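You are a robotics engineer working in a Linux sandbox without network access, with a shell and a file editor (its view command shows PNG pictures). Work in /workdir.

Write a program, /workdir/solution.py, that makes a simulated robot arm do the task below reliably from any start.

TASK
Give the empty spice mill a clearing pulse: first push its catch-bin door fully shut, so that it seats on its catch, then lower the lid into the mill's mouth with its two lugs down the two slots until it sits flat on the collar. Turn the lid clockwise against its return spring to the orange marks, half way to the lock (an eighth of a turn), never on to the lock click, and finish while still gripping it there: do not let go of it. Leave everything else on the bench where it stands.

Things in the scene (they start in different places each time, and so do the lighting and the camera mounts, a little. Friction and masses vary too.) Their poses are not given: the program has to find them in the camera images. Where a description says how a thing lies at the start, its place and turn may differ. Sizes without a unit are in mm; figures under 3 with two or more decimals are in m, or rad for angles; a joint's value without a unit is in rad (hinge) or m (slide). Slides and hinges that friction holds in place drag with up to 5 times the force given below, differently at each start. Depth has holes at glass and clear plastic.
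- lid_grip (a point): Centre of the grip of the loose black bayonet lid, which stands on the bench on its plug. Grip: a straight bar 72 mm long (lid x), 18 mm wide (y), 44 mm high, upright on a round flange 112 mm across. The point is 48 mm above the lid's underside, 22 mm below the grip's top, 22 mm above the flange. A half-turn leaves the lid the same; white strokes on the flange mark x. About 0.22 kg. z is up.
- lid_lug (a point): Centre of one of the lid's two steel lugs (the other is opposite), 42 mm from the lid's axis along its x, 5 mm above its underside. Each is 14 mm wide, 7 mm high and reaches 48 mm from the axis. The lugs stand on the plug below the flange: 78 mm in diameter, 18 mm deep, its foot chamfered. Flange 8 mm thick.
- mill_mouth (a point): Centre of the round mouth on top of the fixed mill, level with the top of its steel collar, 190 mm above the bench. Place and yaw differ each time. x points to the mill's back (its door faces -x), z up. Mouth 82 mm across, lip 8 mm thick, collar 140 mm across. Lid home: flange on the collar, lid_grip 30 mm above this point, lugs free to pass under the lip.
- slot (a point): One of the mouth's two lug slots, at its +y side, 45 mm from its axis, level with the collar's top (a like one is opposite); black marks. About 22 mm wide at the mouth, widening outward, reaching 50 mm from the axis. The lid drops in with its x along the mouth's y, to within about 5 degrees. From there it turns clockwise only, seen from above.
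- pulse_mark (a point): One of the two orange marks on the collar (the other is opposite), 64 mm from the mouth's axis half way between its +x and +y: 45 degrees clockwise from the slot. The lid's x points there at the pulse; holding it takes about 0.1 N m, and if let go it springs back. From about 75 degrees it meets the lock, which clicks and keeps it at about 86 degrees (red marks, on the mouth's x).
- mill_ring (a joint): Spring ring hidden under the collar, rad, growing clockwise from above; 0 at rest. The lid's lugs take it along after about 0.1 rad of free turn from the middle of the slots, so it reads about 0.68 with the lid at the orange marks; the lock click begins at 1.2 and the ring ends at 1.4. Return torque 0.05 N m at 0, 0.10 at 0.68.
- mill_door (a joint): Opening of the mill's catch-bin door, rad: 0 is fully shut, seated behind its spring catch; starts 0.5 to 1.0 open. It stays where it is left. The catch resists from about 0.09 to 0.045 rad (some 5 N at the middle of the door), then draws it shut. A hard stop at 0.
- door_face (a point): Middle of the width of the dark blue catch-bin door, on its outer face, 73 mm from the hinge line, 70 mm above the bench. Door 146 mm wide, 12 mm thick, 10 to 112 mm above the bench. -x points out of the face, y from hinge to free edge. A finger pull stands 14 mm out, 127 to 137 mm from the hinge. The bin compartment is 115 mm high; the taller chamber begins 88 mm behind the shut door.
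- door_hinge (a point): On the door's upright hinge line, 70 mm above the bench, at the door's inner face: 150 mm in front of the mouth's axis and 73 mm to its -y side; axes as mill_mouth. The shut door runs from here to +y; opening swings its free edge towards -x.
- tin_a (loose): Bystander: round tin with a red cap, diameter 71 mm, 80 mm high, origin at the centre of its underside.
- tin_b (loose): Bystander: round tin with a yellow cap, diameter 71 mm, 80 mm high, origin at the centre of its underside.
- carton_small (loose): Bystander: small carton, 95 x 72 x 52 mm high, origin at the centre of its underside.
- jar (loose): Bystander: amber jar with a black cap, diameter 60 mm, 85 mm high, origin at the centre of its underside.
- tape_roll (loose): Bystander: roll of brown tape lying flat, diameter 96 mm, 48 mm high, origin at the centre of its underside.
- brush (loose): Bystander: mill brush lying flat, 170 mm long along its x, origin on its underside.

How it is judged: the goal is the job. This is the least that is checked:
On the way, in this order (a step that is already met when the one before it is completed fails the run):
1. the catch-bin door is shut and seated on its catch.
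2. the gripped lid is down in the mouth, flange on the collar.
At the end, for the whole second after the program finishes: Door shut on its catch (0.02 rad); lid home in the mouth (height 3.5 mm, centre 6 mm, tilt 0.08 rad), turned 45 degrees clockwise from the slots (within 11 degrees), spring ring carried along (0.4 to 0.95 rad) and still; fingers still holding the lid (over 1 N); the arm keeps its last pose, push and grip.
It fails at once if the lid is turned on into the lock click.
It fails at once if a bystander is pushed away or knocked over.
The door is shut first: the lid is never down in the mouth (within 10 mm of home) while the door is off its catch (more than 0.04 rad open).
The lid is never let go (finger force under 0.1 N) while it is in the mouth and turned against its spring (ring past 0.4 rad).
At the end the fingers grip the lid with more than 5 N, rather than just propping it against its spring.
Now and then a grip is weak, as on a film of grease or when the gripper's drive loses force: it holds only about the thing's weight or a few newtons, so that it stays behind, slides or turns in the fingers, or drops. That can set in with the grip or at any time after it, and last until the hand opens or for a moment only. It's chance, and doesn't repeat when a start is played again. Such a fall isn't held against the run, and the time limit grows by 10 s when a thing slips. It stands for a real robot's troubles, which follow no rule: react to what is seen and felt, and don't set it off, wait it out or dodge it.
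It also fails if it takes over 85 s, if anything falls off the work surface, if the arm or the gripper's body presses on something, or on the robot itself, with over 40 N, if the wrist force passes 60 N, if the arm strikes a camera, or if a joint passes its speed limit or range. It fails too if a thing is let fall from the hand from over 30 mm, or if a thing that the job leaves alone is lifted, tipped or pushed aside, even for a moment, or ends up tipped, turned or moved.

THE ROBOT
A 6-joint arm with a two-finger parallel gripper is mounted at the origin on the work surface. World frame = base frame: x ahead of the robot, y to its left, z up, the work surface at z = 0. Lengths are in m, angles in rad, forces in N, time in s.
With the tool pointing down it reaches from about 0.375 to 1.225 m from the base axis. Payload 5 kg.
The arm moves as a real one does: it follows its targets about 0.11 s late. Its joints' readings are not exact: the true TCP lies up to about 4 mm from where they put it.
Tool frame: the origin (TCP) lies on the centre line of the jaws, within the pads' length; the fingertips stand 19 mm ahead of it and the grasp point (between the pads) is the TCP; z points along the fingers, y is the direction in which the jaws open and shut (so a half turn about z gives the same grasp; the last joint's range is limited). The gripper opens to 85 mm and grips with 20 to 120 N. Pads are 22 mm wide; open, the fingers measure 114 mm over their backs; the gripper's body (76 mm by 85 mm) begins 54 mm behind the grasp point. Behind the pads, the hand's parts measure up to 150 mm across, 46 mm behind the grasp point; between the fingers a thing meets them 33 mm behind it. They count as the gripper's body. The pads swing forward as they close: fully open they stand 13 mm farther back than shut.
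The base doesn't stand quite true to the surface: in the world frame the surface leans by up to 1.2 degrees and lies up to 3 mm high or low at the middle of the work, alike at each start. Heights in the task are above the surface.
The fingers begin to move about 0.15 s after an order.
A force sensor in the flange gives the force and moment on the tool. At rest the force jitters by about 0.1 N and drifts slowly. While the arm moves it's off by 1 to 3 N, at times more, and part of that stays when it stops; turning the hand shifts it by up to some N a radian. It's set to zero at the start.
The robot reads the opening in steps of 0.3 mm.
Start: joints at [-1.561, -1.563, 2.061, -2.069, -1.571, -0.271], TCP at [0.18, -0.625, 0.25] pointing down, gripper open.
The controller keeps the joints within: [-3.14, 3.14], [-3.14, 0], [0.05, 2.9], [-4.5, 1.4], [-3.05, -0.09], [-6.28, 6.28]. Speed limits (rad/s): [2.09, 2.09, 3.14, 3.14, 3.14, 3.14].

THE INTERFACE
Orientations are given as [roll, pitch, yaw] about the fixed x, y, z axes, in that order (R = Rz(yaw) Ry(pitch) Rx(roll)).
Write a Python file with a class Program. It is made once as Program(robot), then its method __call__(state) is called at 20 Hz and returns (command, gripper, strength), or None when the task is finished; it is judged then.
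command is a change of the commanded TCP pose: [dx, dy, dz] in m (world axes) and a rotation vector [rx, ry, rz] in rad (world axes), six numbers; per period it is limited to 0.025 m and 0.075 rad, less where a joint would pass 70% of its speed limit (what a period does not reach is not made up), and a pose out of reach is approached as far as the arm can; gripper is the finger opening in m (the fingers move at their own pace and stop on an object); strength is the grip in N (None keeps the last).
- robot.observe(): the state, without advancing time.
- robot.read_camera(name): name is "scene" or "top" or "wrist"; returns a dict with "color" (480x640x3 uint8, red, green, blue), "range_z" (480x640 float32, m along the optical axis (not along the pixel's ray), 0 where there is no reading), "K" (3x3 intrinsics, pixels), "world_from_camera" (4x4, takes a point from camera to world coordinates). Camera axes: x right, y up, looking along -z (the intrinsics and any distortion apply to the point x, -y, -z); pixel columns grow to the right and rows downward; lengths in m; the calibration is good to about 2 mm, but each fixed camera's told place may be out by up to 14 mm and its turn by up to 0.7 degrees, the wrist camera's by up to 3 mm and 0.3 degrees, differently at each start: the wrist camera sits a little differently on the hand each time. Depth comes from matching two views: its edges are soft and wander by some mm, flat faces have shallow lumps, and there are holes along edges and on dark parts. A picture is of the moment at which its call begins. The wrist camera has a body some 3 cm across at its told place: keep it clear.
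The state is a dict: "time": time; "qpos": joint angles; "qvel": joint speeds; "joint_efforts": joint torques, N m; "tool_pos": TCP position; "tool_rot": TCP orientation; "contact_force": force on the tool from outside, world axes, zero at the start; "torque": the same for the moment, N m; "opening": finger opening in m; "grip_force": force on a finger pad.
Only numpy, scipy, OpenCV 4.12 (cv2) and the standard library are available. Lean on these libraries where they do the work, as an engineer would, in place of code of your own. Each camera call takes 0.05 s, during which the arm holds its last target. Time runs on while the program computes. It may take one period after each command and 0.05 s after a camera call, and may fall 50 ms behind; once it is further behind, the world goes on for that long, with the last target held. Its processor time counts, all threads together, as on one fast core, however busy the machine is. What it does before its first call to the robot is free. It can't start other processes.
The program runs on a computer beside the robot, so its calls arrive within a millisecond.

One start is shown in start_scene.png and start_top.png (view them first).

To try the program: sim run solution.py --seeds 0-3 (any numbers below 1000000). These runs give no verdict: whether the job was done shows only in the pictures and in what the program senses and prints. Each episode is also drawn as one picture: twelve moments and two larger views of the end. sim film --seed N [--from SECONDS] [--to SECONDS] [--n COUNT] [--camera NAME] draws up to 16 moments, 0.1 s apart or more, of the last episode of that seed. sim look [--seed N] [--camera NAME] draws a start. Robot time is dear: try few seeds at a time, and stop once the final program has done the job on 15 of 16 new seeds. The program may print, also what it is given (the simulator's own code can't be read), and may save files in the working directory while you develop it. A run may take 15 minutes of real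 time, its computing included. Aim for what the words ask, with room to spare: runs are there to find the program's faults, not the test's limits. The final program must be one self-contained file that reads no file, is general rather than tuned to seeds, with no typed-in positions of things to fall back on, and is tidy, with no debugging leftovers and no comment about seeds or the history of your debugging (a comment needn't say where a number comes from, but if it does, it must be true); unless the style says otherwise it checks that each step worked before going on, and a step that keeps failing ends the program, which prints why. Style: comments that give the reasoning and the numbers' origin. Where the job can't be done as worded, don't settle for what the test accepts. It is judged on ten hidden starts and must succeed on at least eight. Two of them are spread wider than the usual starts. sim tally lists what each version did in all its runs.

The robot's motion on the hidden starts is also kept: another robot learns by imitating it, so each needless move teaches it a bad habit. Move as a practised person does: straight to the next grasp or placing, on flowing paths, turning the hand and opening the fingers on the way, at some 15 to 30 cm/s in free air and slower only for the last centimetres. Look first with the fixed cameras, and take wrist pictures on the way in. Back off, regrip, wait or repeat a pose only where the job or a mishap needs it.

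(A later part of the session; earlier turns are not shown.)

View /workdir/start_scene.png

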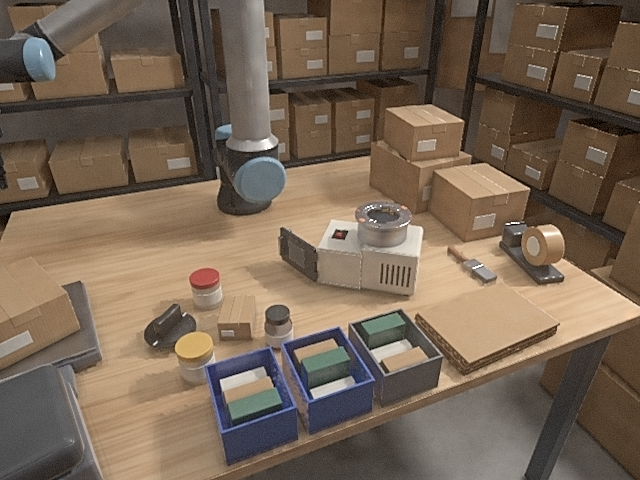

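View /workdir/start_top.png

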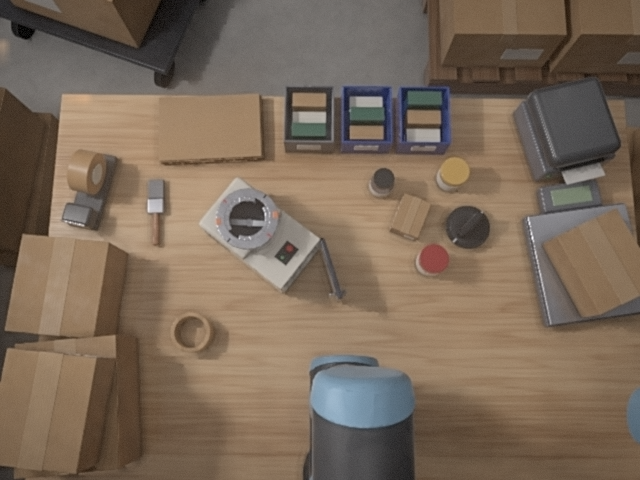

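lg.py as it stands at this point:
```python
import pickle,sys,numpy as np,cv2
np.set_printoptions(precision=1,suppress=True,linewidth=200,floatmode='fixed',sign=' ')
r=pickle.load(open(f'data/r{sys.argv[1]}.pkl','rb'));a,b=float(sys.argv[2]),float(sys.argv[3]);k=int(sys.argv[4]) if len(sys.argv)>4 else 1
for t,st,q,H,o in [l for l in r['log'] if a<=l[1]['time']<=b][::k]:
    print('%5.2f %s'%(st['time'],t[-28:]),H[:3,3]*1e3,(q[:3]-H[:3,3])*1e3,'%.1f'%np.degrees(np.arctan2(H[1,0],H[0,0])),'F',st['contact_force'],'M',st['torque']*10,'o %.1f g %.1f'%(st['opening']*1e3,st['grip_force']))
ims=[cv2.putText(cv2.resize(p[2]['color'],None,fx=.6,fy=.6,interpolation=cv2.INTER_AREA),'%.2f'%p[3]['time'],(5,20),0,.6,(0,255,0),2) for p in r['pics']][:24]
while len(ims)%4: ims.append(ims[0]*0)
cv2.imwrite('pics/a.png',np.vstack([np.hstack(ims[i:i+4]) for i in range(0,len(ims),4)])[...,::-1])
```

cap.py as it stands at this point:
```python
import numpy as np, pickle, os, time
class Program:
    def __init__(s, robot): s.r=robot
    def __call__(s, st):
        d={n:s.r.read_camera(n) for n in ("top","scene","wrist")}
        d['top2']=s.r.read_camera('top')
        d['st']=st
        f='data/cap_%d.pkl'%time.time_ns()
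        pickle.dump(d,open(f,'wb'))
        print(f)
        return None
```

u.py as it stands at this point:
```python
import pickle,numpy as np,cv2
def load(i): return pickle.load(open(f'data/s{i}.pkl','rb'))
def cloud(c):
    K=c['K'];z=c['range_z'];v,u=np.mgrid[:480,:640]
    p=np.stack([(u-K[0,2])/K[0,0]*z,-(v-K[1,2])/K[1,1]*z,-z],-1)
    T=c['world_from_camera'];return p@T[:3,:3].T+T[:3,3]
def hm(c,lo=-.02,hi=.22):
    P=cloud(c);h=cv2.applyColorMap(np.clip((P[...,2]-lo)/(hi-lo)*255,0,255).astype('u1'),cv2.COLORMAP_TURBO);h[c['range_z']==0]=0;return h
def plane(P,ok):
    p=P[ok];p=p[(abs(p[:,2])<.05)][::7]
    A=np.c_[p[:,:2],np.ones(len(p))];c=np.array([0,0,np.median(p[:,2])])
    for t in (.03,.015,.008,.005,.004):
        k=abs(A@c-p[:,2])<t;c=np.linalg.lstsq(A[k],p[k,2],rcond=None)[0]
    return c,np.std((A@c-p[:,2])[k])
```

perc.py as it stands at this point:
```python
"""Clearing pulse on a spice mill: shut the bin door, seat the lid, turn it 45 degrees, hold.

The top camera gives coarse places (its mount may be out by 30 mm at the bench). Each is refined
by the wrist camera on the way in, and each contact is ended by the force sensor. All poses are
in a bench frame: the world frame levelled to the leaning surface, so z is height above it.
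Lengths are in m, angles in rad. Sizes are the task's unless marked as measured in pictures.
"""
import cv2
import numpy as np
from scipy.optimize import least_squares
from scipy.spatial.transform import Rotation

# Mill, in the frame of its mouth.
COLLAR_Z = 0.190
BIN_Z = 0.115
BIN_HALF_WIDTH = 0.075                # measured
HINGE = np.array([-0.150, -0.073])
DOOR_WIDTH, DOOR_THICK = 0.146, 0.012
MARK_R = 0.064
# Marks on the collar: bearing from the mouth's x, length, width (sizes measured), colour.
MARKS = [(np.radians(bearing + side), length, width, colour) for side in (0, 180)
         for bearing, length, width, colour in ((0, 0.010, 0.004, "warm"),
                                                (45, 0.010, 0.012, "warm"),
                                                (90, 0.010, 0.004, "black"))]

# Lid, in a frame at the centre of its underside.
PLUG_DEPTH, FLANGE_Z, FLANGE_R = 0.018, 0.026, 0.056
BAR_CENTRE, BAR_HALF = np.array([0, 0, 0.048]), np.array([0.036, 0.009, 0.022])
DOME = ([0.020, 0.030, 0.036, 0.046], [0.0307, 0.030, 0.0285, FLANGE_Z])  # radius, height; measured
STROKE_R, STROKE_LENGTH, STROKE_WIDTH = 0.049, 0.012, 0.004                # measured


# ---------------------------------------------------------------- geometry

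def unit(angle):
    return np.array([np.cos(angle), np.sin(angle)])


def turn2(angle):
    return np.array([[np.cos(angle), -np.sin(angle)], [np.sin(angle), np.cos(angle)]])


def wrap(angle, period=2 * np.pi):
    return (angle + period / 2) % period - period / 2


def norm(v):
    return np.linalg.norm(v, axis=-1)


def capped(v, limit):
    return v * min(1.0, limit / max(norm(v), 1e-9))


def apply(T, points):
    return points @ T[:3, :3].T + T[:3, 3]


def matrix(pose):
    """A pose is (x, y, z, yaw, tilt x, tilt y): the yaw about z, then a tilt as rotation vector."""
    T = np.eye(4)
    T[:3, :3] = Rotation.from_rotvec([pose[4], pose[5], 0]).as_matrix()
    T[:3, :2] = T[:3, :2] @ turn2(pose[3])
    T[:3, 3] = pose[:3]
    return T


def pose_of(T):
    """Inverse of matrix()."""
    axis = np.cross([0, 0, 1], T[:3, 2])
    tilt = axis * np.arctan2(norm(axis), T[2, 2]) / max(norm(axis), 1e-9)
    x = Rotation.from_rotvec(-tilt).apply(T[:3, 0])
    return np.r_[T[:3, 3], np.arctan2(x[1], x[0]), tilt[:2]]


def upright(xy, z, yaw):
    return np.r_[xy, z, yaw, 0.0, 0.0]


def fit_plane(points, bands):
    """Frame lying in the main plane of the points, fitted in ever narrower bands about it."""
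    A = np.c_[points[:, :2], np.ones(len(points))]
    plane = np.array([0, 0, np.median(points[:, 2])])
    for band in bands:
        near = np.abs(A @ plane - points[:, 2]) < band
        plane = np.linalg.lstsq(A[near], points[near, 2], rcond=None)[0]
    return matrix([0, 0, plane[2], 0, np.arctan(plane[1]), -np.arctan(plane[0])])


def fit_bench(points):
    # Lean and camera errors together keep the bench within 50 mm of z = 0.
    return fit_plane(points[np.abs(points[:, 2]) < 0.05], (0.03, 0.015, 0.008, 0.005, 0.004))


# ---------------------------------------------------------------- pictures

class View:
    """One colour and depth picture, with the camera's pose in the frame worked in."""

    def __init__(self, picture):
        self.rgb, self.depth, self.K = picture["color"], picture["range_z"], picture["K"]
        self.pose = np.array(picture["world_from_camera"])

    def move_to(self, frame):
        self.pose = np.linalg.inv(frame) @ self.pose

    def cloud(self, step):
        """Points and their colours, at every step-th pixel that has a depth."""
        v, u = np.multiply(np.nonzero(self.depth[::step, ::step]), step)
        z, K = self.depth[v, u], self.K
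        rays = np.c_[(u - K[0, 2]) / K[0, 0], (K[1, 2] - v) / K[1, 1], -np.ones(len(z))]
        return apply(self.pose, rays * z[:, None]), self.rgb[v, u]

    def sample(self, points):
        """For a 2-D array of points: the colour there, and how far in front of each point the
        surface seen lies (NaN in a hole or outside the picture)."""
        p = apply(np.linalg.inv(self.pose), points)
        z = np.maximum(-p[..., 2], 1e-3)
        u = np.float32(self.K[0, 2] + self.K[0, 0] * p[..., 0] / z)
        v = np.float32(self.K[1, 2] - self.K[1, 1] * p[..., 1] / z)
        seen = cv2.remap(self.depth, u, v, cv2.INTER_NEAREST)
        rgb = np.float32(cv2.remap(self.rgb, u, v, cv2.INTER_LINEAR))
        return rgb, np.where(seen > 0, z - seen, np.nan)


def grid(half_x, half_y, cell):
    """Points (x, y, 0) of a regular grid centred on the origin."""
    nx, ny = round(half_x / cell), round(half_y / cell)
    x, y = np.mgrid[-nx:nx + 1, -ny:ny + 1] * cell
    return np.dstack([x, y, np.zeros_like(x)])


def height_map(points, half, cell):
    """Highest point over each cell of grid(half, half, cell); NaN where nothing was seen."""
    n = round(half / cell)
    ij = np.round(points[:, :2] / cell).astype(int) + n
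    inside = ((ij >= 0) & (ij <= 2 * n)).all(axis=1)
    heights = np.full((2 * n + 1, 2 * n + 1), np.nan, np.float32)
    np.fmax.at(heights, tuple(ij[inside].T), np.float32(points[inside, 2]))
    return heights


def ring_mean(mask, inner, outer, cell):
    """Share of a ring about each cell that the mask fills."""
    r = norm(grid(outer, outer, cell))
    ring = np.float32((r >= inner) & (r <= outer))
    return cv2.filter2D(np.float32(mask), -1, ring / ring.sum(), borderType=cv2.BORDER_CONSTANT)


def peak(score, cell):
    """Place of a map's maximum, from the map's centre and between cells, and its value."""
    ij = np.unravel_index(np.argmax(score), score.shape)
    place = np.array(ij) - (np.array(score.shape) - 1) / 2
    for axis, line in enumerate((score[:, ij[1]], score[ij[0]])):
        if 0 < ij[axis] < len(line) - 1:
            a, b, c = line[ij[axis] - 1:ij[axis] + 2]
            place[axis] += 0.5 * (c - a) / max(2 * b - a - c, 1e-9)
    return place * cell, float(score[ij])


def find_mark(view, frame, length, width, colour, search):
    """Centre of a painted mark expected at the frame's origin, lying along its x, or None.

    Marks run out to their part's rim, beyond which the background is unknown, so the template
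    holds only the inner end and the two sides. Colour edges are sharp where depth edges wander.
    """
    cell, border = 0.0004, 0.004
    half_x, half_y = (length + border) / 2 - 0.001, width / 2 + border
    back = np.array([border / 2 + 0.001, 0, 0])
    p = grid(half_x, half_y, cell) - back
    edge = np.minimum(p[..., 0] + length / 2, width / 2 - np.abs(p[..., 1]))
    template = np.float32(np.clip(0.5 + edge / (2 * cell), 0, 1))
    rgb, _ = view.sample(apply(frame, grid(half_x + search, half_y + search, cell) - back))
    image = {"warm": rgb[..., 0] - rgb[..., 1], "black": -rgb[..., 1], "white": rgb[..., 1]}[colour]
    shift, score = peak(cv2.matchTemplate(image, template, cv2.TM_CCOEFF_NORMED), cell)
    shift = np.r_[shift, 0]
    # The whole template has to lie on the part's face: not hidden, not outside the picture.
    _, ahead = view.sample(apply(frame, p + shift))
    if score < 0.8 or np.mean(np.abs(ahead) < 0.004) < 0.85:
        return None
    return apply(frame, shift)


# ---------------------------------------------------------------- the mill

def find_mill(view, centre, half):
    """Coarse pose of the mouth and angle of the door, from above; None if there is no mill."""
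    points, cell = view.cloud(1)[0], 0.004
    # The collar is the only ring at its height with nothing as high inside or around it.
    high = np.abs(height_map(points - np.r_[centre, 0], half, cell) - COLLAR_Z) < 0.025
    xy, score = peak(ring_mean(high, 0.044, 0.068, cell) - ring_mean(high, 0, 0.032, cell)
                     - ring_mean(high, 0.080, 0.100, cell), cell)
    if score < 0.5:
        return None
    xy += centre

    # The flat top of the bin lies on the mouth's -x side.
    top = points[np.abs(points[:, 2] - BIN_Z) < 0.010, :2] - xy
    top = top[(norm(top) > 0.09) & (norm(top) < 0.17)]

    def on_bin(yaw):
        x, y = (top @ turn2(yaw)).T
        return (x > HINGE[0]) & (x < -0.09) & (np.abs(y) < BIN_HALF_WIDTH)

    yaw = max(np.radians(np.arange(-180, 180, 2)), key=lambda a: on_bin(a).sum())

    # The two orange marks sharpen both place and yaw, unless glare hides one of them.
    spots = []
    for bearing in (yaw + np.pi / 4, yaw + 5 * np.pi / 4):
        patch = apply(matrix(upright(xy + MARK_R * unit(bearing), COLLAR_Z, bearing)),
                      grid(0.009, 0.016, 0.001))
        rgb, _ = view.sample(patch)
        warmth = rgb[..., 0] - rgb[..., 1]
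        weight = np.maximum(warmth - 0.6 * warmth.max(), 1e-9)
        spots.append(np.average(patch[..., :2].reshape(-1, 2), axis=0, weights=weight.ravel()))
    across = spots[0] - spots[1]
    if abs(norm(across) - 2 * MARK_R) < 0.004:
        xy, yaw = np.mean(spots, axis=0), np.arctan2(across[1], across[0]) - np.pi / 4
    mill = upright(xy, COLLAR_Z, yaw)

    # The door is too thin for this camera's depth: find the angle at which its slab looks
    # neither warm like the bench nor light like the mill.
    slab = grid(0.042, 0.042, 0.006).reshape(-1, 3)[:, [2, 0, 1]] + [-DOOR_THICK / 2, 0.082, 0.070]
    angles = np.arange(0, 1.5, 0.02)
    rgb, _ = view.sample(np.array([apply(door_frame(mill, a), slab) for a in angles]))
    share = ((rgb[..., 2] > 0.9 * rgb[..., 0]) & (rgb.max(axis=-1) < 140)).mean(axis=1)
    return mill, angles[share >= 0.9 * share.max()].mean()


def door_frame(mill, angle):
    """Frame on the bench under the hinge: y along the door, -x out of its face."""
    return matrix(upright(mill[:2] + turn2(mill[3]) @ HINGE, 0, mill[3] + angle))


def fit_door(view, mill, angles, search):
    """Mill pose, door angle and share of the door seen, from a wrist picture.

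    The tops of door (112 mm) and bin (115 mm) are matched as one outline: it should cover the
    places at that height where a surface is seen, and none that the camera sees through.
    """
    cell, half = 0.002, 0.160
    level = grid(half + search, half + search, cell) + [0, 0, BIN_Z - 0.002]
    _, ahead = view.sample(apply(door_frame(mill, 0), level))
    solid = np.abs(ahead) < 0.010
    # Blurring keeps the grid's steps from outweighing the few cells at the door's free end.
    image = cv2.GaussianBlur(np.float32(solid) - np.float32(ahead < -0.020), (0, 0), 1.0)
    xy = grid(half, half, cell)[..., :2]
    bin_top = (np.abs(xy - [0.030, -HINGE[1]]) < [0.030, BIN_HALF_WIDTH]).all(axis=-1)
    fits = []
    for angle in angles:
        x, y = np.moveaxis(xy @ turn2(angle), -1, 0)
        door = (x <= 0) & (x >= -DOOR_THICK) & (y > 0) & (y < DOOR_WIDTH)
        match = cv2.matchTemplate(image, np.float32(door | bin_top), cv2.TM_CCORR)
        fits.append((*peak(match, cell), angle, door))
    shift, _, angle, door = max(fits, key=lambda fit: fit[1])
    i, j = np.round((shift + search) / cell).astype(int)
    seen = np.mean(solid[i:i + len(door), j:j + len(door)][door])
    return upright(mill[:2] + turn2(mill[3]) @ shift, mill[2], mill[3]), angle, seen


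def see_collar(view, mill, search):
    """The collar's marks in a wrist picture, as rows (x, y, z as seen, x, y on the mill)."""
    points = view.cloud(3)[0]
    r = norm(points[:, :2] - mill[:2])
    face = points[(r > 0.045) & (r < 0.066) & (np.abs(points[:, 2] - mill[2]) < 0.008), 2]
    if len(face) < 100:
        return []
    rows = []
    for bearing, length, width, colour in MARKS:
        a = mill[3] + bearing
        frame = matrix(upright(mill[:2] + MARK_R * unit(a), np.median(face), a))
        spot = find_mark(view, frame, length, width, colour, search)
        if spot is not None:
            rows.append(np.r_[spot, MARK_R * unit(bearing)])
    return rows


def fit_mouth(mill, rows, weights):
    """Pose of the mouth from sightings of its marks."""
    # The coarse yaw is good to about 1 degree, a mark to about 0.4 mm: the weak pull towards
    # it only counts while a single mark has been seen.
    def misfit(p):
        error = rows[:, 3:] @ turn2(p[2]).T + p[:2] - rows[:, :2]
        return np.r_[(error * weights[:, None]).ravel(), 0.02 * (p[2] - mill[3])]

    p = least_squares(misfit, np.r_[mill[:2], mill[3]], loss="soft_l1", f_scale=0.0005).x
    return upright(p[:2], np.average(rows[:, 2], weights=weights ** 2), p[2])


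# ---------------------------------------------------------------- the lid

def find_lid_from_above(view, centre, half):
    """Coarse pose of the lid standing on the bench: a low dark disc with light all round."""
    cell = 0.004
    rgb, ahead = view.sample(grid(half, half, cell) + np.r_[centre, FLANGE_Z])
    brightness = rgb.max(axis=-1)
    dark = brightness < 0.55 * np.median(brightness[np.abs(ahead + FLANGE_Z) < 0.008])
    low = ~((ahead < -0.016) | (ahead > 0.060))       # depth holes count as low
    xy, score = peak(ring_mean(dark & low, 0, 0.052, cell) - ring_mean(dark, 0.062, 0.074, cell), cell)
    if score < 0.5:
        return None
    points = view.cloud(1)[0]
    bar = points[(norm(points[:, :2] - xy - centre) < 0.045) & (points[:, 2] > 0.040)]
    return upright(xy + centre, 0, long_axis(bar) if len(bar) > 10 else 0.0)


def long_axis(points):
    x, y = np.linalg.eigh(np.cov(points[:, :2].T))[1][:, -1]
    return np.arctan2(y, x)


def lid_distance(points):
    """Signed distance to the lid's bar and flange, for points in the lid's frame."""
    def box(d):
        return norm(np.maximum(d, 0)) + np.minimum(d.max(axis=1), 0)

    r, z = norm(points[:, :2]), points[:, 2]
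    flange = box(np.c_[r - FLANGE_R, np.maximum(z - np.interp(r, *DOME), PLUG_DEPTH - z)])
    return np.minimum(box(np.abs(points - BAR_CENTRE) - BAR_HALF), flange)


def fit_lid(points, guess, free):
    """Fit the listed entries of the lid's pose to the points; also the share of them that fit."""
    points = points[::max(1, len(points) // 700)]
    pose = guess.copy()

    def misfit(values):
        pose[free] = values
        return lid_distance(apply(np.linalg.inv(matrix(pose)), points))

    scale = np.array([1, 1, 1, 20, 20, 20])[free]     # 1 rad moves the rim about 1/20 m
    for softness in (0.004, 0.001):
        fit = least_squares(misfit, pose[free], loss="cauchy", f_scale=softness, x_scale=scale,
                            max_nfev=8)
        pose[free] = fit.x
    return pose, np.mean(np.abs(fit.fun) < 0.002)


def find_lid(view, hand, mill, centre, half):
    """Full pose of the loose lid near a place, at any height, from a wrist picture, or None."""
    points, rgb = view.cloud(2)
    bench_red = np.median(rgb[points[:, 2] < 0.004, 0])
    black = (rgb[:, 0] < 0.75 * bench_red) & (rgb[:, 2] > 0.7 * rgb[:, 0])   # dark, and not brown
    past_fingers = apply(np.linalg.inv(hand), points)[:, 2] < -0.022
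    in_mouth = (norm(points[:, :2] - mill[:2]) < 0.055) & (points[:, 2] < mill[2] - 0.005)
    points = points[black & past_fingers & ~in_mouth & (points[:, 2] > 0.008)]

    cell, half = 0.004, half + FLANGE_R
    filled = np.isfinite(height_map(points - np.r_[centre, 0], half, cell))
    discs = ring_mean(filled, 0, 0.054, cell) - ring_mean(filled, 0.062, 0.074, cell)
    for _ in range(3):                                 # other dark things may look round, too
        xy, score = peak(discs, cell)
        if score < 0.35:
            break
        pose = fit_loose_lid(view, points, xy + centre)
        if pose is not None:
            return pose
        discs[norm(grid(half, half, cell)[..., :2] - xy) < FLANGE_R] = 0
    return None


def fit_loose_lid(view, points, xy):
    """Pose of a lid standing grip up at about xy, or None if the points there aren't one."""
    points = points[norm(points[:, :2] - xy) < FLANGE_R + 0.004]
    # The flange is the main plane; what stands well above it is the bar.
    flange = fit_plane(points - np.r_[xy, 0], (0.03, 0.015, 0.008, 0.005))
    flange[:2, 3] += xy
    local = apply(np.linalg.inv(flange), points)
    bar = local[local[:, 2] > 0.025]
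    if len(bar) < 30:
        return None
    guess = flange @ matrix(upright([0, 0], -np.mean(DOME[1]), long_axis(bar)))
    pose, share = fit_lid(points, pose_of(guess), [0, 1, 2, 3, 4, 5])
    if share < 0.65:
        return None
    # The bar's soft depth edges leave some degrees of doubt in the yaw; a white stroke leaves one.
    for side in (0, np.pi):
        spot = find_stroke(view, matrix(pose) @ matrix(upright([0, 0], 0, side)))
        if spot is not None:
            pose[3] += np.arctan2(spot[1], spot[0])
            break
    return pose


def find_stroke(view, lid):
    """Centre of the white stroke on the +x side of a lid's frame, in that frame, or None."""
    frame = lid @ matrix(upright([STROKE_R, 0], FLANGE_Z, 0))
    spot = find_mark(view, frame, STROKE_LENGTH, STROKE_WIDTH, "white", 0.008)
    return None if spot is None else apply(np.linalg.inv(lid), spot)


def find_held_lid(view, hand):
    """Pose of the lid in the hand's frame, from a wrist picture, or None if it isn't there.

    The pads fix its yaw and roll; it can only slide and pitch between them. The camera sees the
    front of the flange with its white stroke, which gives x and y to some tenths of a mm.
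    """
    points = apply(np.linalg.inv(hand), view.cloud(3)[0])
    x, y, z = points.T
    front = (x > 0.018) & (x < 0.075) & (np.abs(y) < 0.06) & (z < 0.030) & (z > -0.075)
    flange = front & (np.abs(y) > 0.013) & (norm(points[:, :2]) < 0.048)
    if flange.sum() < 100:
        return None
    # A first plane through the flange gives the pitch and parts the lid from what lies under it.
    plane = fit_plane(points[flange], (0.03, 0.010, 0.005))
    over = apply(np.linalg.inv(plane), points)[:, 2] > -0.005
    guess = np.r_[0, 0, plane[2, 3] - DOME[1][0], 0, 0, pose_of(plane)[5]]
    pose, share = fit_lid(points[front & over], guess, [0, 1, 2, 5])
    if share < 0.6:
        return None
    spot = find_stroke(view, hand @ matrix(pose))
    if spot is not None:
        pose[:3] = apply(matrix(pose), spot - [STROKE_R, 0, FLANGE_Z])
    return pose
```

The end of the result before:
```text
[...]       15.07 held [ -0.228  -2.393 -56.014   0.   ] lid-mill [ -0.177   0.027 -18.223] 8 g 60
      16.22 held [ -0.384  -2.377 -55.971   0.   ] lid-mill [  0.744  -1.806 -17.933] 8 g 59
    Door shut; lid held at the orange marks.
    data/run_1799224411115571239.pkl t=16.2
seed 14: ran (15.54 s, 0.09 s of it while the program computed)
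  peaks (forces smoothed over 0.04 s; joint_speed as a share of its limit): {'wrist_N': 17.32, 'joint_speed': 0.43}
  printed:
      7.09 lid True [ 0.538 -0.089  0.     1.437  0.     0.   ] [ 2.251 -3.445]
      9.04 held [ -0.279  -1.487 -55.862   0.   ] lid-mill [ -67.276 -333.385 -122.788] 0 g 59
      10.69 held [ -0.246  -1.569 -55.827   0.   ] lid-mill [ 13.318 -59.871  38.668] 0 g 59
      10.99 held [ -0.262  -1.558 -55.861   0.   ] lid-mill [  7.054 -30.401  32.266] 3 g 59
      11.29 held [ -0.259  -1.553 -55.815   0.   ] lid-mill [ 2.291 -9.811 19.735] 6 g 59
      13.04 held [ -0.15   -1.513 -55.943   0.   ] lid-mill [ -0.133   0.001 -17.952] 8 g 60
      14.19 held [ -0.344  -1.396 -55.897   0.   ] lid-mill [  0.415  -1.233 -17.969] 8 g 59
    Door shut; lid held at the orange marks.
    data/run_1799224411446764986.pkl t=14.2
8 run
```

```bash
cd /workdir; python3 lg.py 7 8.8 9.5; python3 - <<'E'
import pickle,numpy as np
for i in range(1,15):
    L=pickle.load(open(f'data/r{i}.pkl','rb'))['log']
    g=np.array([(l[1]['grip_force'],l[1]['opening']) for l in L if l[0].split('/')[0] in('lift_lid','carry_lid','seat_lid','pulse')])
    P=np.array([l[3][:3,3] for l in L]);t=np.array([l[1]['time'] for l in L]);v=np.linalg.norm(np.diff(P,axis=0),axis=1)/np.diff(t)
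    tz=np.array([l[1]['torque'][2] for l in L if l[0].startswith('pulse')])
    print(i,g.min(0).round(4),g.max(0).round(4),'vmax %.2f'%v.max(),'tz %.2f'%abs(tz-tz[0]).max())
E
```

```text
 8.84 pick_lid/grip/pause [ 615.6 -103.0   57.6] [ 0.0 -0.0  0.0] 132.0 F [-5.5 -4.9  0.2] M [-1.5  1.4  0.8] o 41.9 g 0.0
 8.89 pick_lid/grip/pause [ 615.6 -103.1   57.6] [ 0.0 -0.0  0.0] 132.0 F [-5.5 -4.6 -0.1] M [-1.5  1.5  0.8] o 34.3 g 0.0
 8.94 pick_lid/grip/pause [ 615.6 -103.1   57.6] [ 0.0 -0.0  0.0] 132.0 F [-5.7 -4.8  0.3] M [-1.5  1.4  0.7] o 26.7 g 0.0
 8.99 pick_lid/grip/pause [ 615.6 -103.1   57.6] [ 0.0 -0.0  0.0] 132.0 F [-5.4 -4.8  0.1] M [-1.5  1.4  0.8] o 19.3 g 0.0
 9.04 lift_lid/holding [ 615.8 -103.1   57.7] [-0.2  0.1  0.7] 132.0 F [-5.8 -5.4  2.2] M [-2.5  0.6  0.5] o 17.1 g 59.4
 9.09 lift_lid/holding [ 615.7 -103.1   57.7] [-0.1  0.1  3.3] 132.0 F [-5.0 -4.6 -0.2] M [-1.3 -0.2  0.5] o 17.1 g 59.3
 9.14 lift_lid/holding [ 615.5 -103.0   58.0] [ 0.1 -0.0  7.2] 132.0 F [-4.8 -4.6 -2.7] M [-1.4  1.5  0.7] o 17.1 g 58.8
 9.19 lift_lid/holding [ 615.3 -103.0   59.1] [ 0.3 -0.1 11.6] 132.0 F [-4.6 -3.8 -3.4] M [-0.5  0.8  0.6] o 17.1 g 58.7
 9.24 lift_lid/holding [ 615.3 -102.9   61.6] [ 0.3 -0.1 15.8] 132.0 F [-5.2 -4.9 -3.9] M [-1.5  1.4  0.8] o 17.1 g 58.7
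 9.29 lift_lid/holding [ 615.2 -102.9   65.6] [ 0.4 -0.1 19.7] 132.0 F [-5.3 -5.0 -4.3] M [-1.5  1.4  0.7] o 17.1 g 58.7
 9.34 lift_lid/holding [ 615.3 -102.9   70.9] [ 0.3 -0.1 23.2] 132.0 F [-4.8 -5.2 -3.9] M [-1.6  1.4  0.8] o 17.4 g 40.2
 9.39 lift_lid/holding [ 615.3 -103.0   77.4] [ 0.3 -0.1 26.1] 132.0 F [-5.8 -3.9 -3.6] M [-1.4  1.3  0.7] o 17.4 g 37.1
 9.44 lift_lid/holding [ 615.4 -103.0   85.0] [ 0.2 -0.1 28.6] 132.0 F [-6.1 -5.8 -3.5] M [-1.5  1.4  0.7] o 17.4 g 36.6
 9.49 lift_lid/holding [ 615.4 -103.0   93.6] [ 0.2 -0.1 30.6] 132.0 F [-5.9 -5.1 -2.6] M [-1.4  1.4  0.7] o 17.4 g 36.5
1 [5.89126e+01 1.71000e-02] [5.97894e+01 1.71000e-02] vmax 0.32 tz 0.30
2 [5.88926e+01 1.71000e-02] [6.0068e+01 1.7100e-02] vmax 0.32 tz 0.24
3 [5.89005e+01 1.71000e-02] [5.99975e+01 1.71000e-02] vmax 0.32 tz 0.17
4 [5.91542e+01 1.71000e-02] [6.01061e+01 1.71000e-02] vmax 0.40 tz 0.14
5 [5.90639e+01 1.74000e-02] [6.01959e+01 1.74000e-02] vmax 0.32 tz 0.31
6 [5.91859e+01 1.71000e-02] [6.02856e+01 1.71000e-02] vmax 0.32 tz 0.18
7 [3.61591e+01 1.71000e-02] [5.93881e+01 1.74000e-02] vmax 0.32 tz 0.16
8 [5.84645e+01 1.71000e-02] [5.94513e+01 1.71000e-02] vmax 0.32 tz 0.13
9 [5.90625e+01 1.71000e-02] [6.00641e+01 1.71000e-02] vmax 0.32 tz 0.15
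10 [5.84574e+01 1.74000e-02] [5.93496e+01 1.74000e-02] vmax 0.32 tz 0.30
11 [5.84646e+01 1.71000e-02] [5.9752e+01 1.7100e-02] vmax 0.32 tz 0.20
12 [5.89405e+01 1.71000e-02] [5.98416e+01 1.71000e-02] vmax 0.32 tz 0.16
13 [5.90721e+01 1.71000e-02] [6.0069e+01 1.7100e-02] vmax 0.32 tz 0.22
14 [5.9013e+01 1.7100e-02] [5.99444e+01 1.71000e-02] vmax 0.32 tz 0.20
```

```bash
cd /workdir; cat > flt.py <<'E'

_Q=Program
class Program(_Q):
    t0=None;done=False
    def __call__(s,st):
        kind,tag,delay,dur=FAULT
        if s.t0 is None and s._tag().startswith(tag): s.t0=st['time']+delay
        on=s.t0 is not None and not s.done and st['time']>=s.t0
        if on and (s.opening>0.03 and kind in('weak','drop') or st['time']>s.t0+dur+.3): s.done=True;on=False
        st=dict(st)
        if on and kind=='weak': st['grip_force']=4.
        if on and kind=='drop': st['grip_force']=59.;st['opening']=.0171
        if on and kind=='door': st['contact_force']=st['contact_force']-np.r_[20*unit(s.mill[3]),0];s.done=True
        if on and kind=='off': s.mill=s.mill+[dur,0,0,0,0,0];s.pose=s.pose+[dur,0,0,0,0,0];s.done=True
        o=_Q.__call__(s,st)
        if o and on and kind=='drop' and st['time']<s.t0+dur and s.opening<.03: o=(o[0],.0195,o[2])
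        return o
E
cat > f.sh <<'E'
#!/bin/bash
# f.sh seed fault
(cat ${SRC:-perc.py ctl.py} dbg.py; echo "FAULT=$2"; cat flt.py) > f$1.py
sim run f$1.py --seeds $1 > log$1; echo "=== $2"; cat log$1 | cut -c1-170
f=$(grep -o 'data/run_[0-9]*.pkl' log$1); [ -n "$f" ] && mv $f data/r$1.pkl; rm f$1.py log$1
E
chmod +x f.sh
./f.sh 20 "('drop','lift_lid',0,.4)"; ./f.sh 21 "('drop','carry_lid',.4,.4)"; ./f.sh 22 "('weak','pulse',.5,50)"; ./f.sh 23 "('door','shut_door/push_door/step',1.0,1)"
```

```text
=== ('drop','lift_lid',0,.4)
seed 20: ran (1.35 s)
  peaks (forces smoothed over 0.04 s; joint_speed as a share of its limit): {'wrist_N': 0.04, 'joint_speed': 0.0}
  printed:
    Stopped: the top camera does not show both mill and lid
    data/run_1799224444898517293.pkl t=0.0
1 run
=== ('drop','carry_lid',.4,.4)
seed 21: ran (17.77 s, 0.07 s of it while the program computed)
  peaks (forces smoothed over 0.04 s; joint_speed as a share of its limit): {'wrist_N': 28.06, 'joint_speed': 0.52}
  printed:
      3.27 door True 0.82 [-17.848 -10.413]
      4.88 door True 0.28 [0.306 0.201]
      6.28 door True 0.0 [2.106 1.667]
      8.47 lid True [ 0.594 -0.285  0.002  2.409  0.     0.   ] [4.87  4.669]
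      10.38 held [ -0.661  -0.54  -56.016   0.   ] lid-mill [ -10.543 -548.213 -122.793] 0 g 59
    Picking the lid up again: it left the fingers
      12.03 lid False [ 0.594 -0.285  0.002  2.409  0.     0.   ] [0. 0.]
      12.47 lid False [ 0.594 -0.285  0.002  2.409  0.     0.   ] [0. 0.]
      16.43 lid False [ 0.594 -0.285  0.002  2.409  0.     0.   ] [0. 0.]
    Stopped: the lid is out of sight, or no longer stands grip up
    data/run_1799224457035760884.pkl t=16.4
seed 21 drawn, picture: /workdir/pics/film_36_21.png
1 run
=== ('weak','pulse',.5,50)
seed 22: ran (19.44 s, 0.09 s of it while the program computed)
  peaks (forces smoothed over 0.04 s; joint_speed as a share of its limit): {'wrist_N': 11.32, 'joint_speed': 0.43}
  printed:
      3.04 door True 0.73 [5.172 7.761]
      4.64 door True 0.32 [-3.669 -0.053]
      6.04 door True 0.0 [1.217 2.074]
      7.99 lid True [ 0.656 -0.285  0.002  1.706  0.     0.   ] [4.085 1.926]
      9.89 held [ -0.468  -0.826 -55.984   0.   ] lid-mill [  81.657 -515.415 -122.742] 0 g 59
      12.19 held [ -0.526  -0.953 -55.979   0.   ] lid-mill [ 26.756 -55.208  38.7  ] 0 g 59
      12.49 held [ -0.548  -0.943 -55.934   0.   ] lid-mill [ 14.904 -28.312  32.324] 4 g 59
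      12.79 held [ -0.513  -0.96  -56.006   0.   ] lid-mill [ 4.951 -9.095 19.689] 7 g 59
      14.64 held [ -0.439  -0.867 -55.893   0.   ] lid-mill [ -0.093  -0.054 -18.243] 9 g 60
    Renewing a weak or slipped grip.
      18.09 held [ -0.183  -0.56  -56.64    0.   ] lid-mill [  0.635  -0.144 -18.414] 9 g 60
    Door shut; lid held at the orange marks.
    data/run_1799224473716961065.pkl t=18.1
seed 22 drawn, picture: /workdir/pics/film_37_22.png
1 run
=== ('door','shut_door/push_door/step',1.0,1)
seed 23: ran (17.62 s, 0.07 s of it while the program computed)
  peaks (forces smoothed over 0.04 s; joint_speed as a share of its limit): {'wrist_N': 25.02, 'joint_speed': 0.59}
  printed:
      3.17 door True 0.83 [ 2.78  12.562]
      4.83 door True 0.26 [-5.416 -0.108]
      5.53 door True 0.08 [0.144 0.312]
      5.97 door True 0.08 [0.179 0.404]
      7.42 door True 0.0 [1.427 1.594]
      8.82 lid True [ 0.467 -0.128 -0.     1.929  0.     0.   ] [2.824 0.286]
      10.78 held [ -0.079  -1.067 -56.578   0.   ] lid-mill [-131.122 -391.557 -122.912] 0 g 59
      12.68 held [ -0.064  -1.105 -56.54    0.   ] lid-mill [  1.702 -61.431  38.743] 0 g 59
      12.97 held [ -0.132  -1.107 -56.529   0.   ] lid-mill [  3.06  -31.773  31.228] 3 g 59
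      13.28 held [ -0.244  -1.105 -56.42    0.   ] lid-mill [  1.445 -10.446  19.326] 6 g 59
      15.12 held [ -0.098  -1.029 -56.655   0.   ] lid-mill [ -0.068   0.049 -18.531] 8 g 60
      16.27 held [ -0.21   -0.882 -56.706   0.   ] lid-mill [ -0.141  -0.884 -18.521] 8 g 59
    Door shut; lid held at the orange marks.
    data/run_1799224489382560380.pkl t=16.3
seed 23 drawn, picture: /workdir/pics/film_38_23.png
1 run
```

```bash
cd /workdir; python3 lg.py 21 0 0; python3 - <<'E'
import pickle,cv2
r=pickle.load(open('data/r20.pkl','rb'));cv2.imwrite('pics/b.png',r['pics'][0][2]['color'][...,::-1])
E
```

View /workdir/pics/a.png

View /workdir/pics/b.png

```text
 0.00 shut_door/glide [ 184.7 -618.7  263.5] [ 0.2  0.4  0.0] -73.9 F [ 0.0  0.0  0.0] M [-0.0  0.0 -0.0] o 85.4 g 0.0
```

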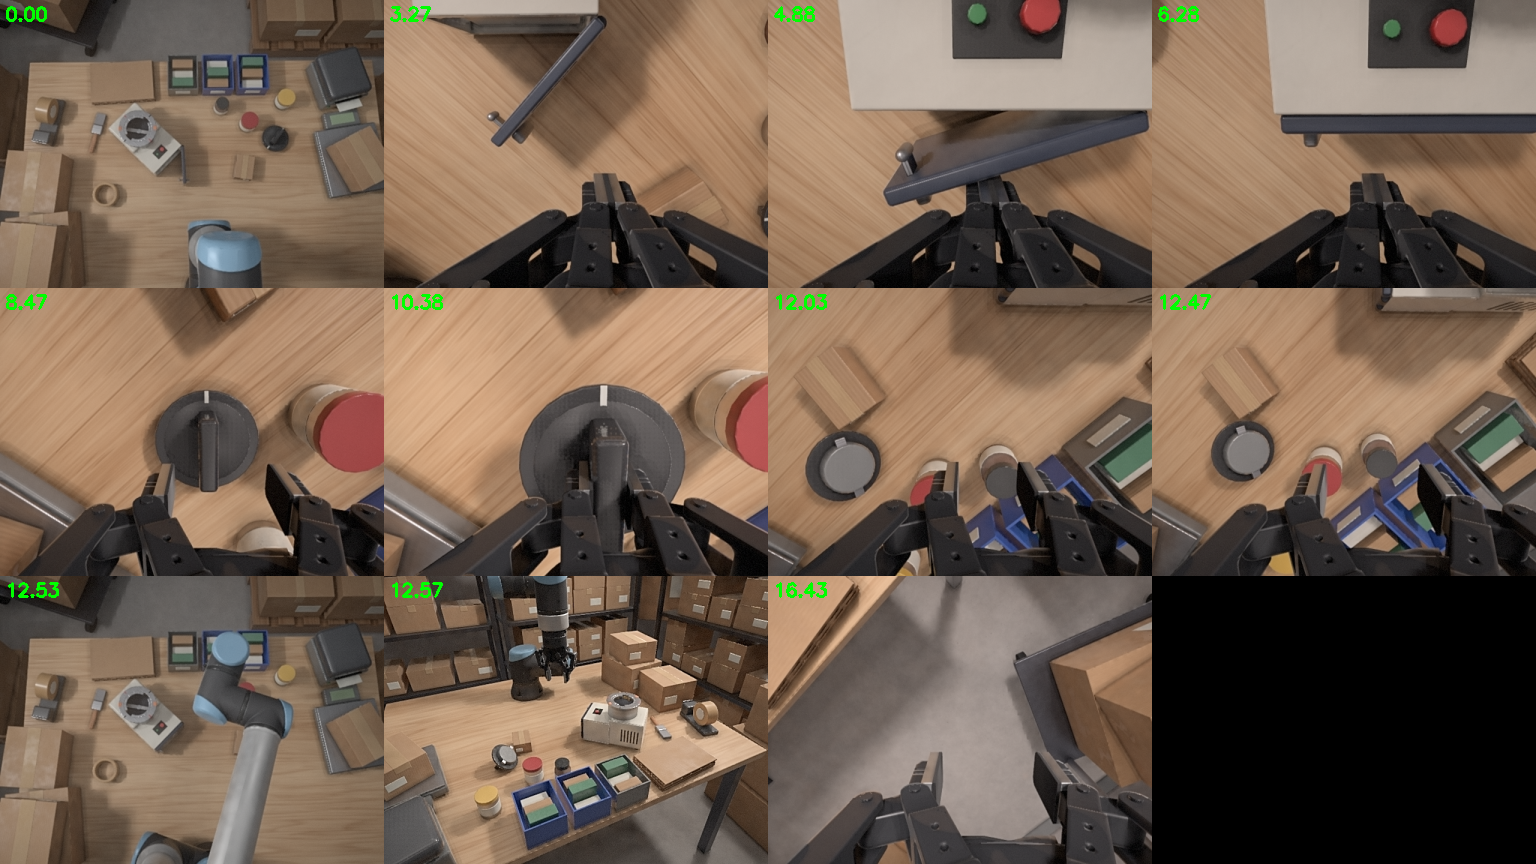

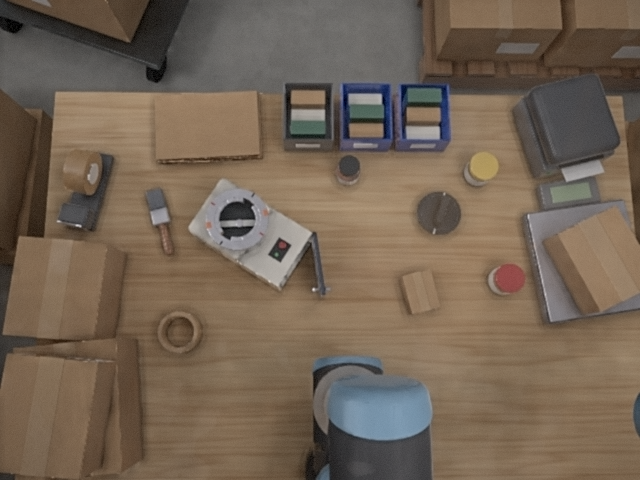

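```bash
cd /workdir; sed -i "s/d={n:s.r.read_camera(n) for n in (\"top\",\"scene\",\"wrist\")}/d={'top':s.r.read_camera('top')}/; /top2/d" cap.py; sim run cap.py --seeds 16-63 > log; python3 - <<'E'
import re,os
t=open('log').read()
for s,f in re.findall(r'seed (\d+):.*?(data/cap_\d+.pkl)',t,re.S): os.rename(f,f'data/s{s}.pkl')
s=open('perc.py').read()
a=s.index("def find_lid_from_above");b=s.index("def long_axis")
s=s[:a]+'''def find_lid_from_above(view, centre, half):
    """Coarse pose of the lid standing on the bench, or None.

    It is a disc at the flange's height, darker than the bench, with a drop all round. Glare can
    turn it nearly as light as the wood, so shape counts for more than colour.
    """
    cell = 0.004
    rgb, ahead = view.sample(grid(half, half, cell) + np.r_[centre, FLANGE_Z])
    red = rgb[..., 0] / np.median(rgb[np.abs(ahead + FLANGE_Z) < 0.008, 0])
    dark = np.clip((0.9 - red) / 0.3, 0, 1)
    flange = np.abs(ahead - 0.002) < 0.010
    bar = (ahead > 0.010) & (ahead < 0.050)
    xy, score = peak(0.6 * (ring_mean(flange, 0.020, 0.050, cell) - ring_mean(flange, 0.064, 0.076, cell))
                     + 0.4 * (ring_mean(dark * (flange | bar), 0, 0.052, cell)
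                              - ring_mean(dark, 0.062, 0.074, cell))
                     + 0.2 * ring_mean(bar, 0, 0.008, cell), cell)
    if score < 0.5:
        return None
    points = view.cloud(1)[0]
    bar = points[(norm(points[:, :2] - xy - centre) < 0.045) & (points[:, 2] > 0.040)]
    return upright(xy + centre, 0, long_axis(bar) if len(bar) > 10 else 0.0)


'''+s[b:]
open('perc.py','w').write(s)
E
cat > a5.py <<'E'
import perc
from perc import *
from u import load
np.set_printoptions(precision=3,suppress=True,linewidth=170)
C=np.array([.65,0]);pk=perc.peak;S=[]
def spy(s,c):
    o=pk(s,c);s2=s.copy();s2[norm(grid(.55,.55,.004)[...,:2]-o[0])<.08]=-1;S.append((round(o[1],2),round(float(s2.max()),2)));return o
perc.peak=spy;T=[]
for i in range(64):
    S.clear();v=View(load(i)['top']);p=v.cloud(4)[0];v.move_to(fit_bench(p[norm(p[:,:2]-C)<.4]))
    m,a=find_mill(v,C,.55);l=find_lid_from_above(v,C,.55);print(i,m[[0,1,3]],round(a,2),None if l is None else l[[0,1,3]],S)
    im=[v.sample(apply(f,grid(.09,.09,.002)))[0] for f in (matrix(m),door_frame(m,a)@matrix(upright([0,.07],.11,0)),matrix(l+[0,0,.026,0,0,0]))]
    T.append(np.hstack(im))
cv2.imwrite('pics/a.png',np.vstack([np.hstack(T[i:i+5]+[T[0]*0]*(5-len(T[i:i+5]))) for i in range(0,64,5)])[...,::-1])
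E
python3 a5.py
```

View /workdir/pics/a.png

```text
0 [0.605 0.232 0.747] 0.91 [ 0.45  -0.134  2.645] [(0.88, 0.19), (1.02, 0.42)]
1 [0.575 0.308 1.225] 0.65 [ 0.531 -0.1    2.275] [(0.95, 0.13), (0.87, 0.53)]
2 [0.581 0.236 0.796] 0.79 [ 0.619 -0.081 -2.611] [(0.94, 0.19), (0.97, 0.46)]
3 [0.555 0.217 1.042] 0.54 [ 0.676 -0.155  2.387] [(0.9, 0.19), (0.99, 0.45)]
4 [0.61  0.252 0.78 ] 0.8 [ 0.547 -0.273  2.765] [(0.89, 0.19), (0.96, 0.44)]
5 [0.605 0.272 0.883] 0.5 [ 0.502 -0.267 -2.453] [(0.9, 0.17), (0.86, 0.45)]
6 [0.583 0.231 0.944] 0.99 [ 0.478 -0.258  1.38 ] [(0.9, 0.25), (0.9, 0.43)]
7 [0.595 0.28  0.869] 0.63 [ 0.618 -0.107  2.275] [(0.91, 0.21), (1.03, 0.46)]
8 [0.575 0.28  1.139] 0.95 [ 0.546 -0.236 -2.742] [(0.93, 0.21), (0.91, 0.39)]
9 [0.628 0.237 1.134] 0.87 [ 0.465 -0.109  1.047] [(0.92, 0.21), (0.85, 0.44)]
10 [0.617 0.23  0.814] 0.76 [ 0.619 -0.178 -2.488] [(0.91, 0.18), (0.91, 0.42)]
11 [0.542 0.249 0.765] 0.54 [ 0.357 -0.255 -2.385] [(0.91, 0.23), (0.87, 0.44)]
12 [0.572 0.297 0.831] 0.67 [ 0.549 -0.131  1.431] [(0.92, 0.19), (0.84, 0.43)]
13 [0.627 0.288 0.878] 0.51 [ 0.534 -0.156 -3.114] [(0.91, 0.2), (0.9, 0.47)]
14 [0.604 0.251 1.187] 0.83 [ 0.535 -0.082  1.414] [(0.91, 0.16), (0.81, 0.54)]
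15 [0.598 0.284 0.772] 0.78 [ 0.625 -0.181  2.816] [(0.92, 0.17), (0.9, 0.42)]
16 [0.586 0.233 0.92 ] 0.82 [ 0.531 -0.385  2.486] [(0.88, 0.23), (0.85, 0.39)]
17 [0.593 0.236 0.933] 0.61 [ 0.618 -0.173  1.86 ] [(0.94, 0.14), (1.0, 0.5)]
18 [0.583 0.276 0.789] 0.98 [ 0.453 -0.355  1.586] [(0.92, 0.17), (0.85, 0.43)]
19 [0.59  0.302 0.788] 0.64 [ 0.436 -0.256  2.876] [(0.93, 0.19), (0.91, 0.48)]
20 [0.565 0.233 1.015] 0.69 [ 0.618 -0.255  2.761] [(0.9, 0.27), (0.97, 0.4)]
21 [0.621 0.272 0.791] 0.82 [ 0.603 -0.279  2.425] [(0.91, 0.22), (0.88, 0.51)]
22 [0.573 0.221 1.071] 0.73 [ 0.649 -0.295  1.919] [(0.92, 0.17), (0.94, 0.42)]
23 [0.6   0.249 0.795] 0.83 [ 0.462 -0.14   2.055] [(0.94, 0.2), (0.95, 0.45)]
24 [0.561 0.262 1.005] 0.79 [ 0.407 -0.25   1.186] [(0.9, 0.16), (0.96, 0.49)]
25 [0.55  0.209 0.94 ] 0.49 [ 0.657 -0.147  1.801] [(0.91, 0.19), (0.88, 0.4)]
26 [0.57  0.234 1.097] 0.93 [ 0.555 -0.317  2.211] [(0.92, 0.15), (0.85, 0.5)]
27 [0.608 0.228 0.916] 0.99 [ 0.509 -0.333  1.888] [(0.94, 0.21), (1.04, 0.42)]
28 [0.602 0.297 0.773] 0.49 [ 0.524 -0.305  1.808] [(0.91, 0.16), (1.01, 0.49)]
29 [0.55  0.252 0.892] 0.55 [ 0.407 -0.346  1.833] [(0.92, 0.21), (1.02, 0.5)]
30 [0.552 0.24  1.053] 0.88 [ 0.525 -0.117  2.807] [(0.9, 0.2), (0.94, 0.47)]
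31 [0.634 0.22  0.982] 0.86 [ 0.449 -0.383  1.184] [(0.9, 0.22), (0.96, 0.4)]
32 [0.561 0.281 0.91 ] 0.84 [ 0.554 -0.065 -2.685] [(0.93, 0.19), (0.97, 0.49)]
33 [0.58  0.254 0.87 ] 0.79 [ 0.662 -0.133 -2.496] [(0.9, 0.19), (0.94, 0.45)]
34 [0.547 0.267 1.078] 0.71 [ 0.45  -0.192 -2.444] [(0.95, 0.2), (1.01, 0.42)]
35 [0.574 0.249 1.228] 0.54 [ 0.427 -0.351  1.802] [(0.95, 0.22), (0.89, 0.41)]
36 [0.557 0.237 0.951] 0.83 [ 0.533 -0.272 -3.097] [(0.93, 0.19), (0.91, 0.47)]
37 [0.605 0.265 1.108] 0.65 [ 0.493 -0.076  2.11 ] [(0.94, 0.19), (0.97, 0.48)]
38 [0.594 0.24  1.068] 0.98 [ 0.452 -0.169 -2.958] [(0.93, 0.19), (0.87, 0.44)]
39 [0.588 0.247 0.904] 0.79 [ 0.528 -0.112  1.304] [(0.87, 0.22), (0.88, 0.41)]
40 [0.582 0.252 0.776] 0.84 [ 0.379 -0.359 -2.392] [(0.95, 0.22), (0.85, 0.44)]
41 [0.606 0.282 1.162] 0.94 [ 0.563 -0.216  1.921] [(0.93, 0.15), (0.99, 0.46)]
42 [0.606 0.235 1.093] 0.52 [ 0.694 -0.145  1.127] [(0.94, 0.19), (0.72, 0.46)]
43 [0.594 0.222 1.175] 0.83 [ 0.51  -0.137 -2.42 ] [(0.84, 0.19), (0.79, 0.51)]
44 [0.572 0.234 1.238] 0.6 [ 0.629 -0.33   2.414] [(0.93, 0.22), (0.96, 0.43)]
45 [0.6   0.238 1.157] 0.74 [ 0.413 -0.248  2.993] [(0.91, 0.25), (0.96, 0.45)]
46 [0.618 0.21  1.061] 1.0 [ 0.642 -0.18   1.607] [(0.93, 0.2), (0.86, 0.44)]
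47 [0.612 0.284 0.802] 0.97 [ 0.613 -0.228 -2.67 ] [(0.91, 0.17), (0.95, 0.54)]
48 [0.59  0.244 1.09 ] 0.83 [ 0.635 -0.186  3.139] [(0.87, 0.22), (1.0, 0.38)]
49 [0.576 0.255 1.051] 0.81 [ 0.578 -0.119  2.272] [(0.85, 0.21), (0.96, 0.44)]
50 [0.593 0.264 1.237] 0.62 [ 0.573 -0.299 -2.64 ] [(0.94, 0.17), (0.91, 0.39)]
51 [0.617 0.248 0.853] 0.9 [ 0.52  -0.296 -2.641] [(0.94, 0.19), (0.96, 0.44)]
52 [0.596 0.24  0.753] 0.76 [ 0.598 -0.181  2.38 ] [(0.92, 0.2), (0.97, 0.39)]
53 [0.547 0.257 1.224] 0.54 [ 0.651 -0.2    1.487] [(0.94, 0.21), (0.98, 0.45)]
54 [0.576 0.243 1.043] 0.54 [ 0.512 -0.205  3.062] [(0.94, 0.21), (0.92, 0.37)]
55 [0.591 0.281 0.857] 0.73 [ 0.507 -0.065  0.786] [(0.89, 0.18), (0.9, 0.41)]
56 [0.614 0.2   1.108] 0.77 [ 0.528 -0.344 -3.058] [(0.91, 0.21), (0.89, 0.41)]
57 [0.607 0.248 0.916] 0.69 [ 0.486 -0.242 -2.938] [(0.88, 0.17), (0.92, 0.4)]
58 [0.576 0.273 0.86 ] 0.92 [ 0.514 -0.378  2.813] [(0.94, 0.22), (0.9, 0.4)]
59 [0.59  0.265 0.935] 0.58 [ 0.387 -0.259  2.321] [(0.95, 0.22), (0.98, 0.42)]
60 [0.59  0.208 1.243] 0.95 [ 0.628 -0.364  2.797] [(0.88, 0.21), (0.85, 0.45)]
61 [0.583 0.264 1.094] 0.71 [ 0.455 -0.381 -3.066] [(0.9, 0.2), (0.92, 0.34)]
62 [0.571 0.264 0.891] 0.83 [ 0.534 -0.363  1.037] [(0.83, 0.2), (0.94, 0.38)]
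63 [0.572 0.269 1.005] 0.61 [ 0.613 -0.23   2.695] [(0.88, 0.21), (0.93, 0.48)]
[ WARN:0@6.761] global loadsave.cpp:1063 imwrite_ Unsupported depth image for selected encoder is fallbacked to CV_8U.
```

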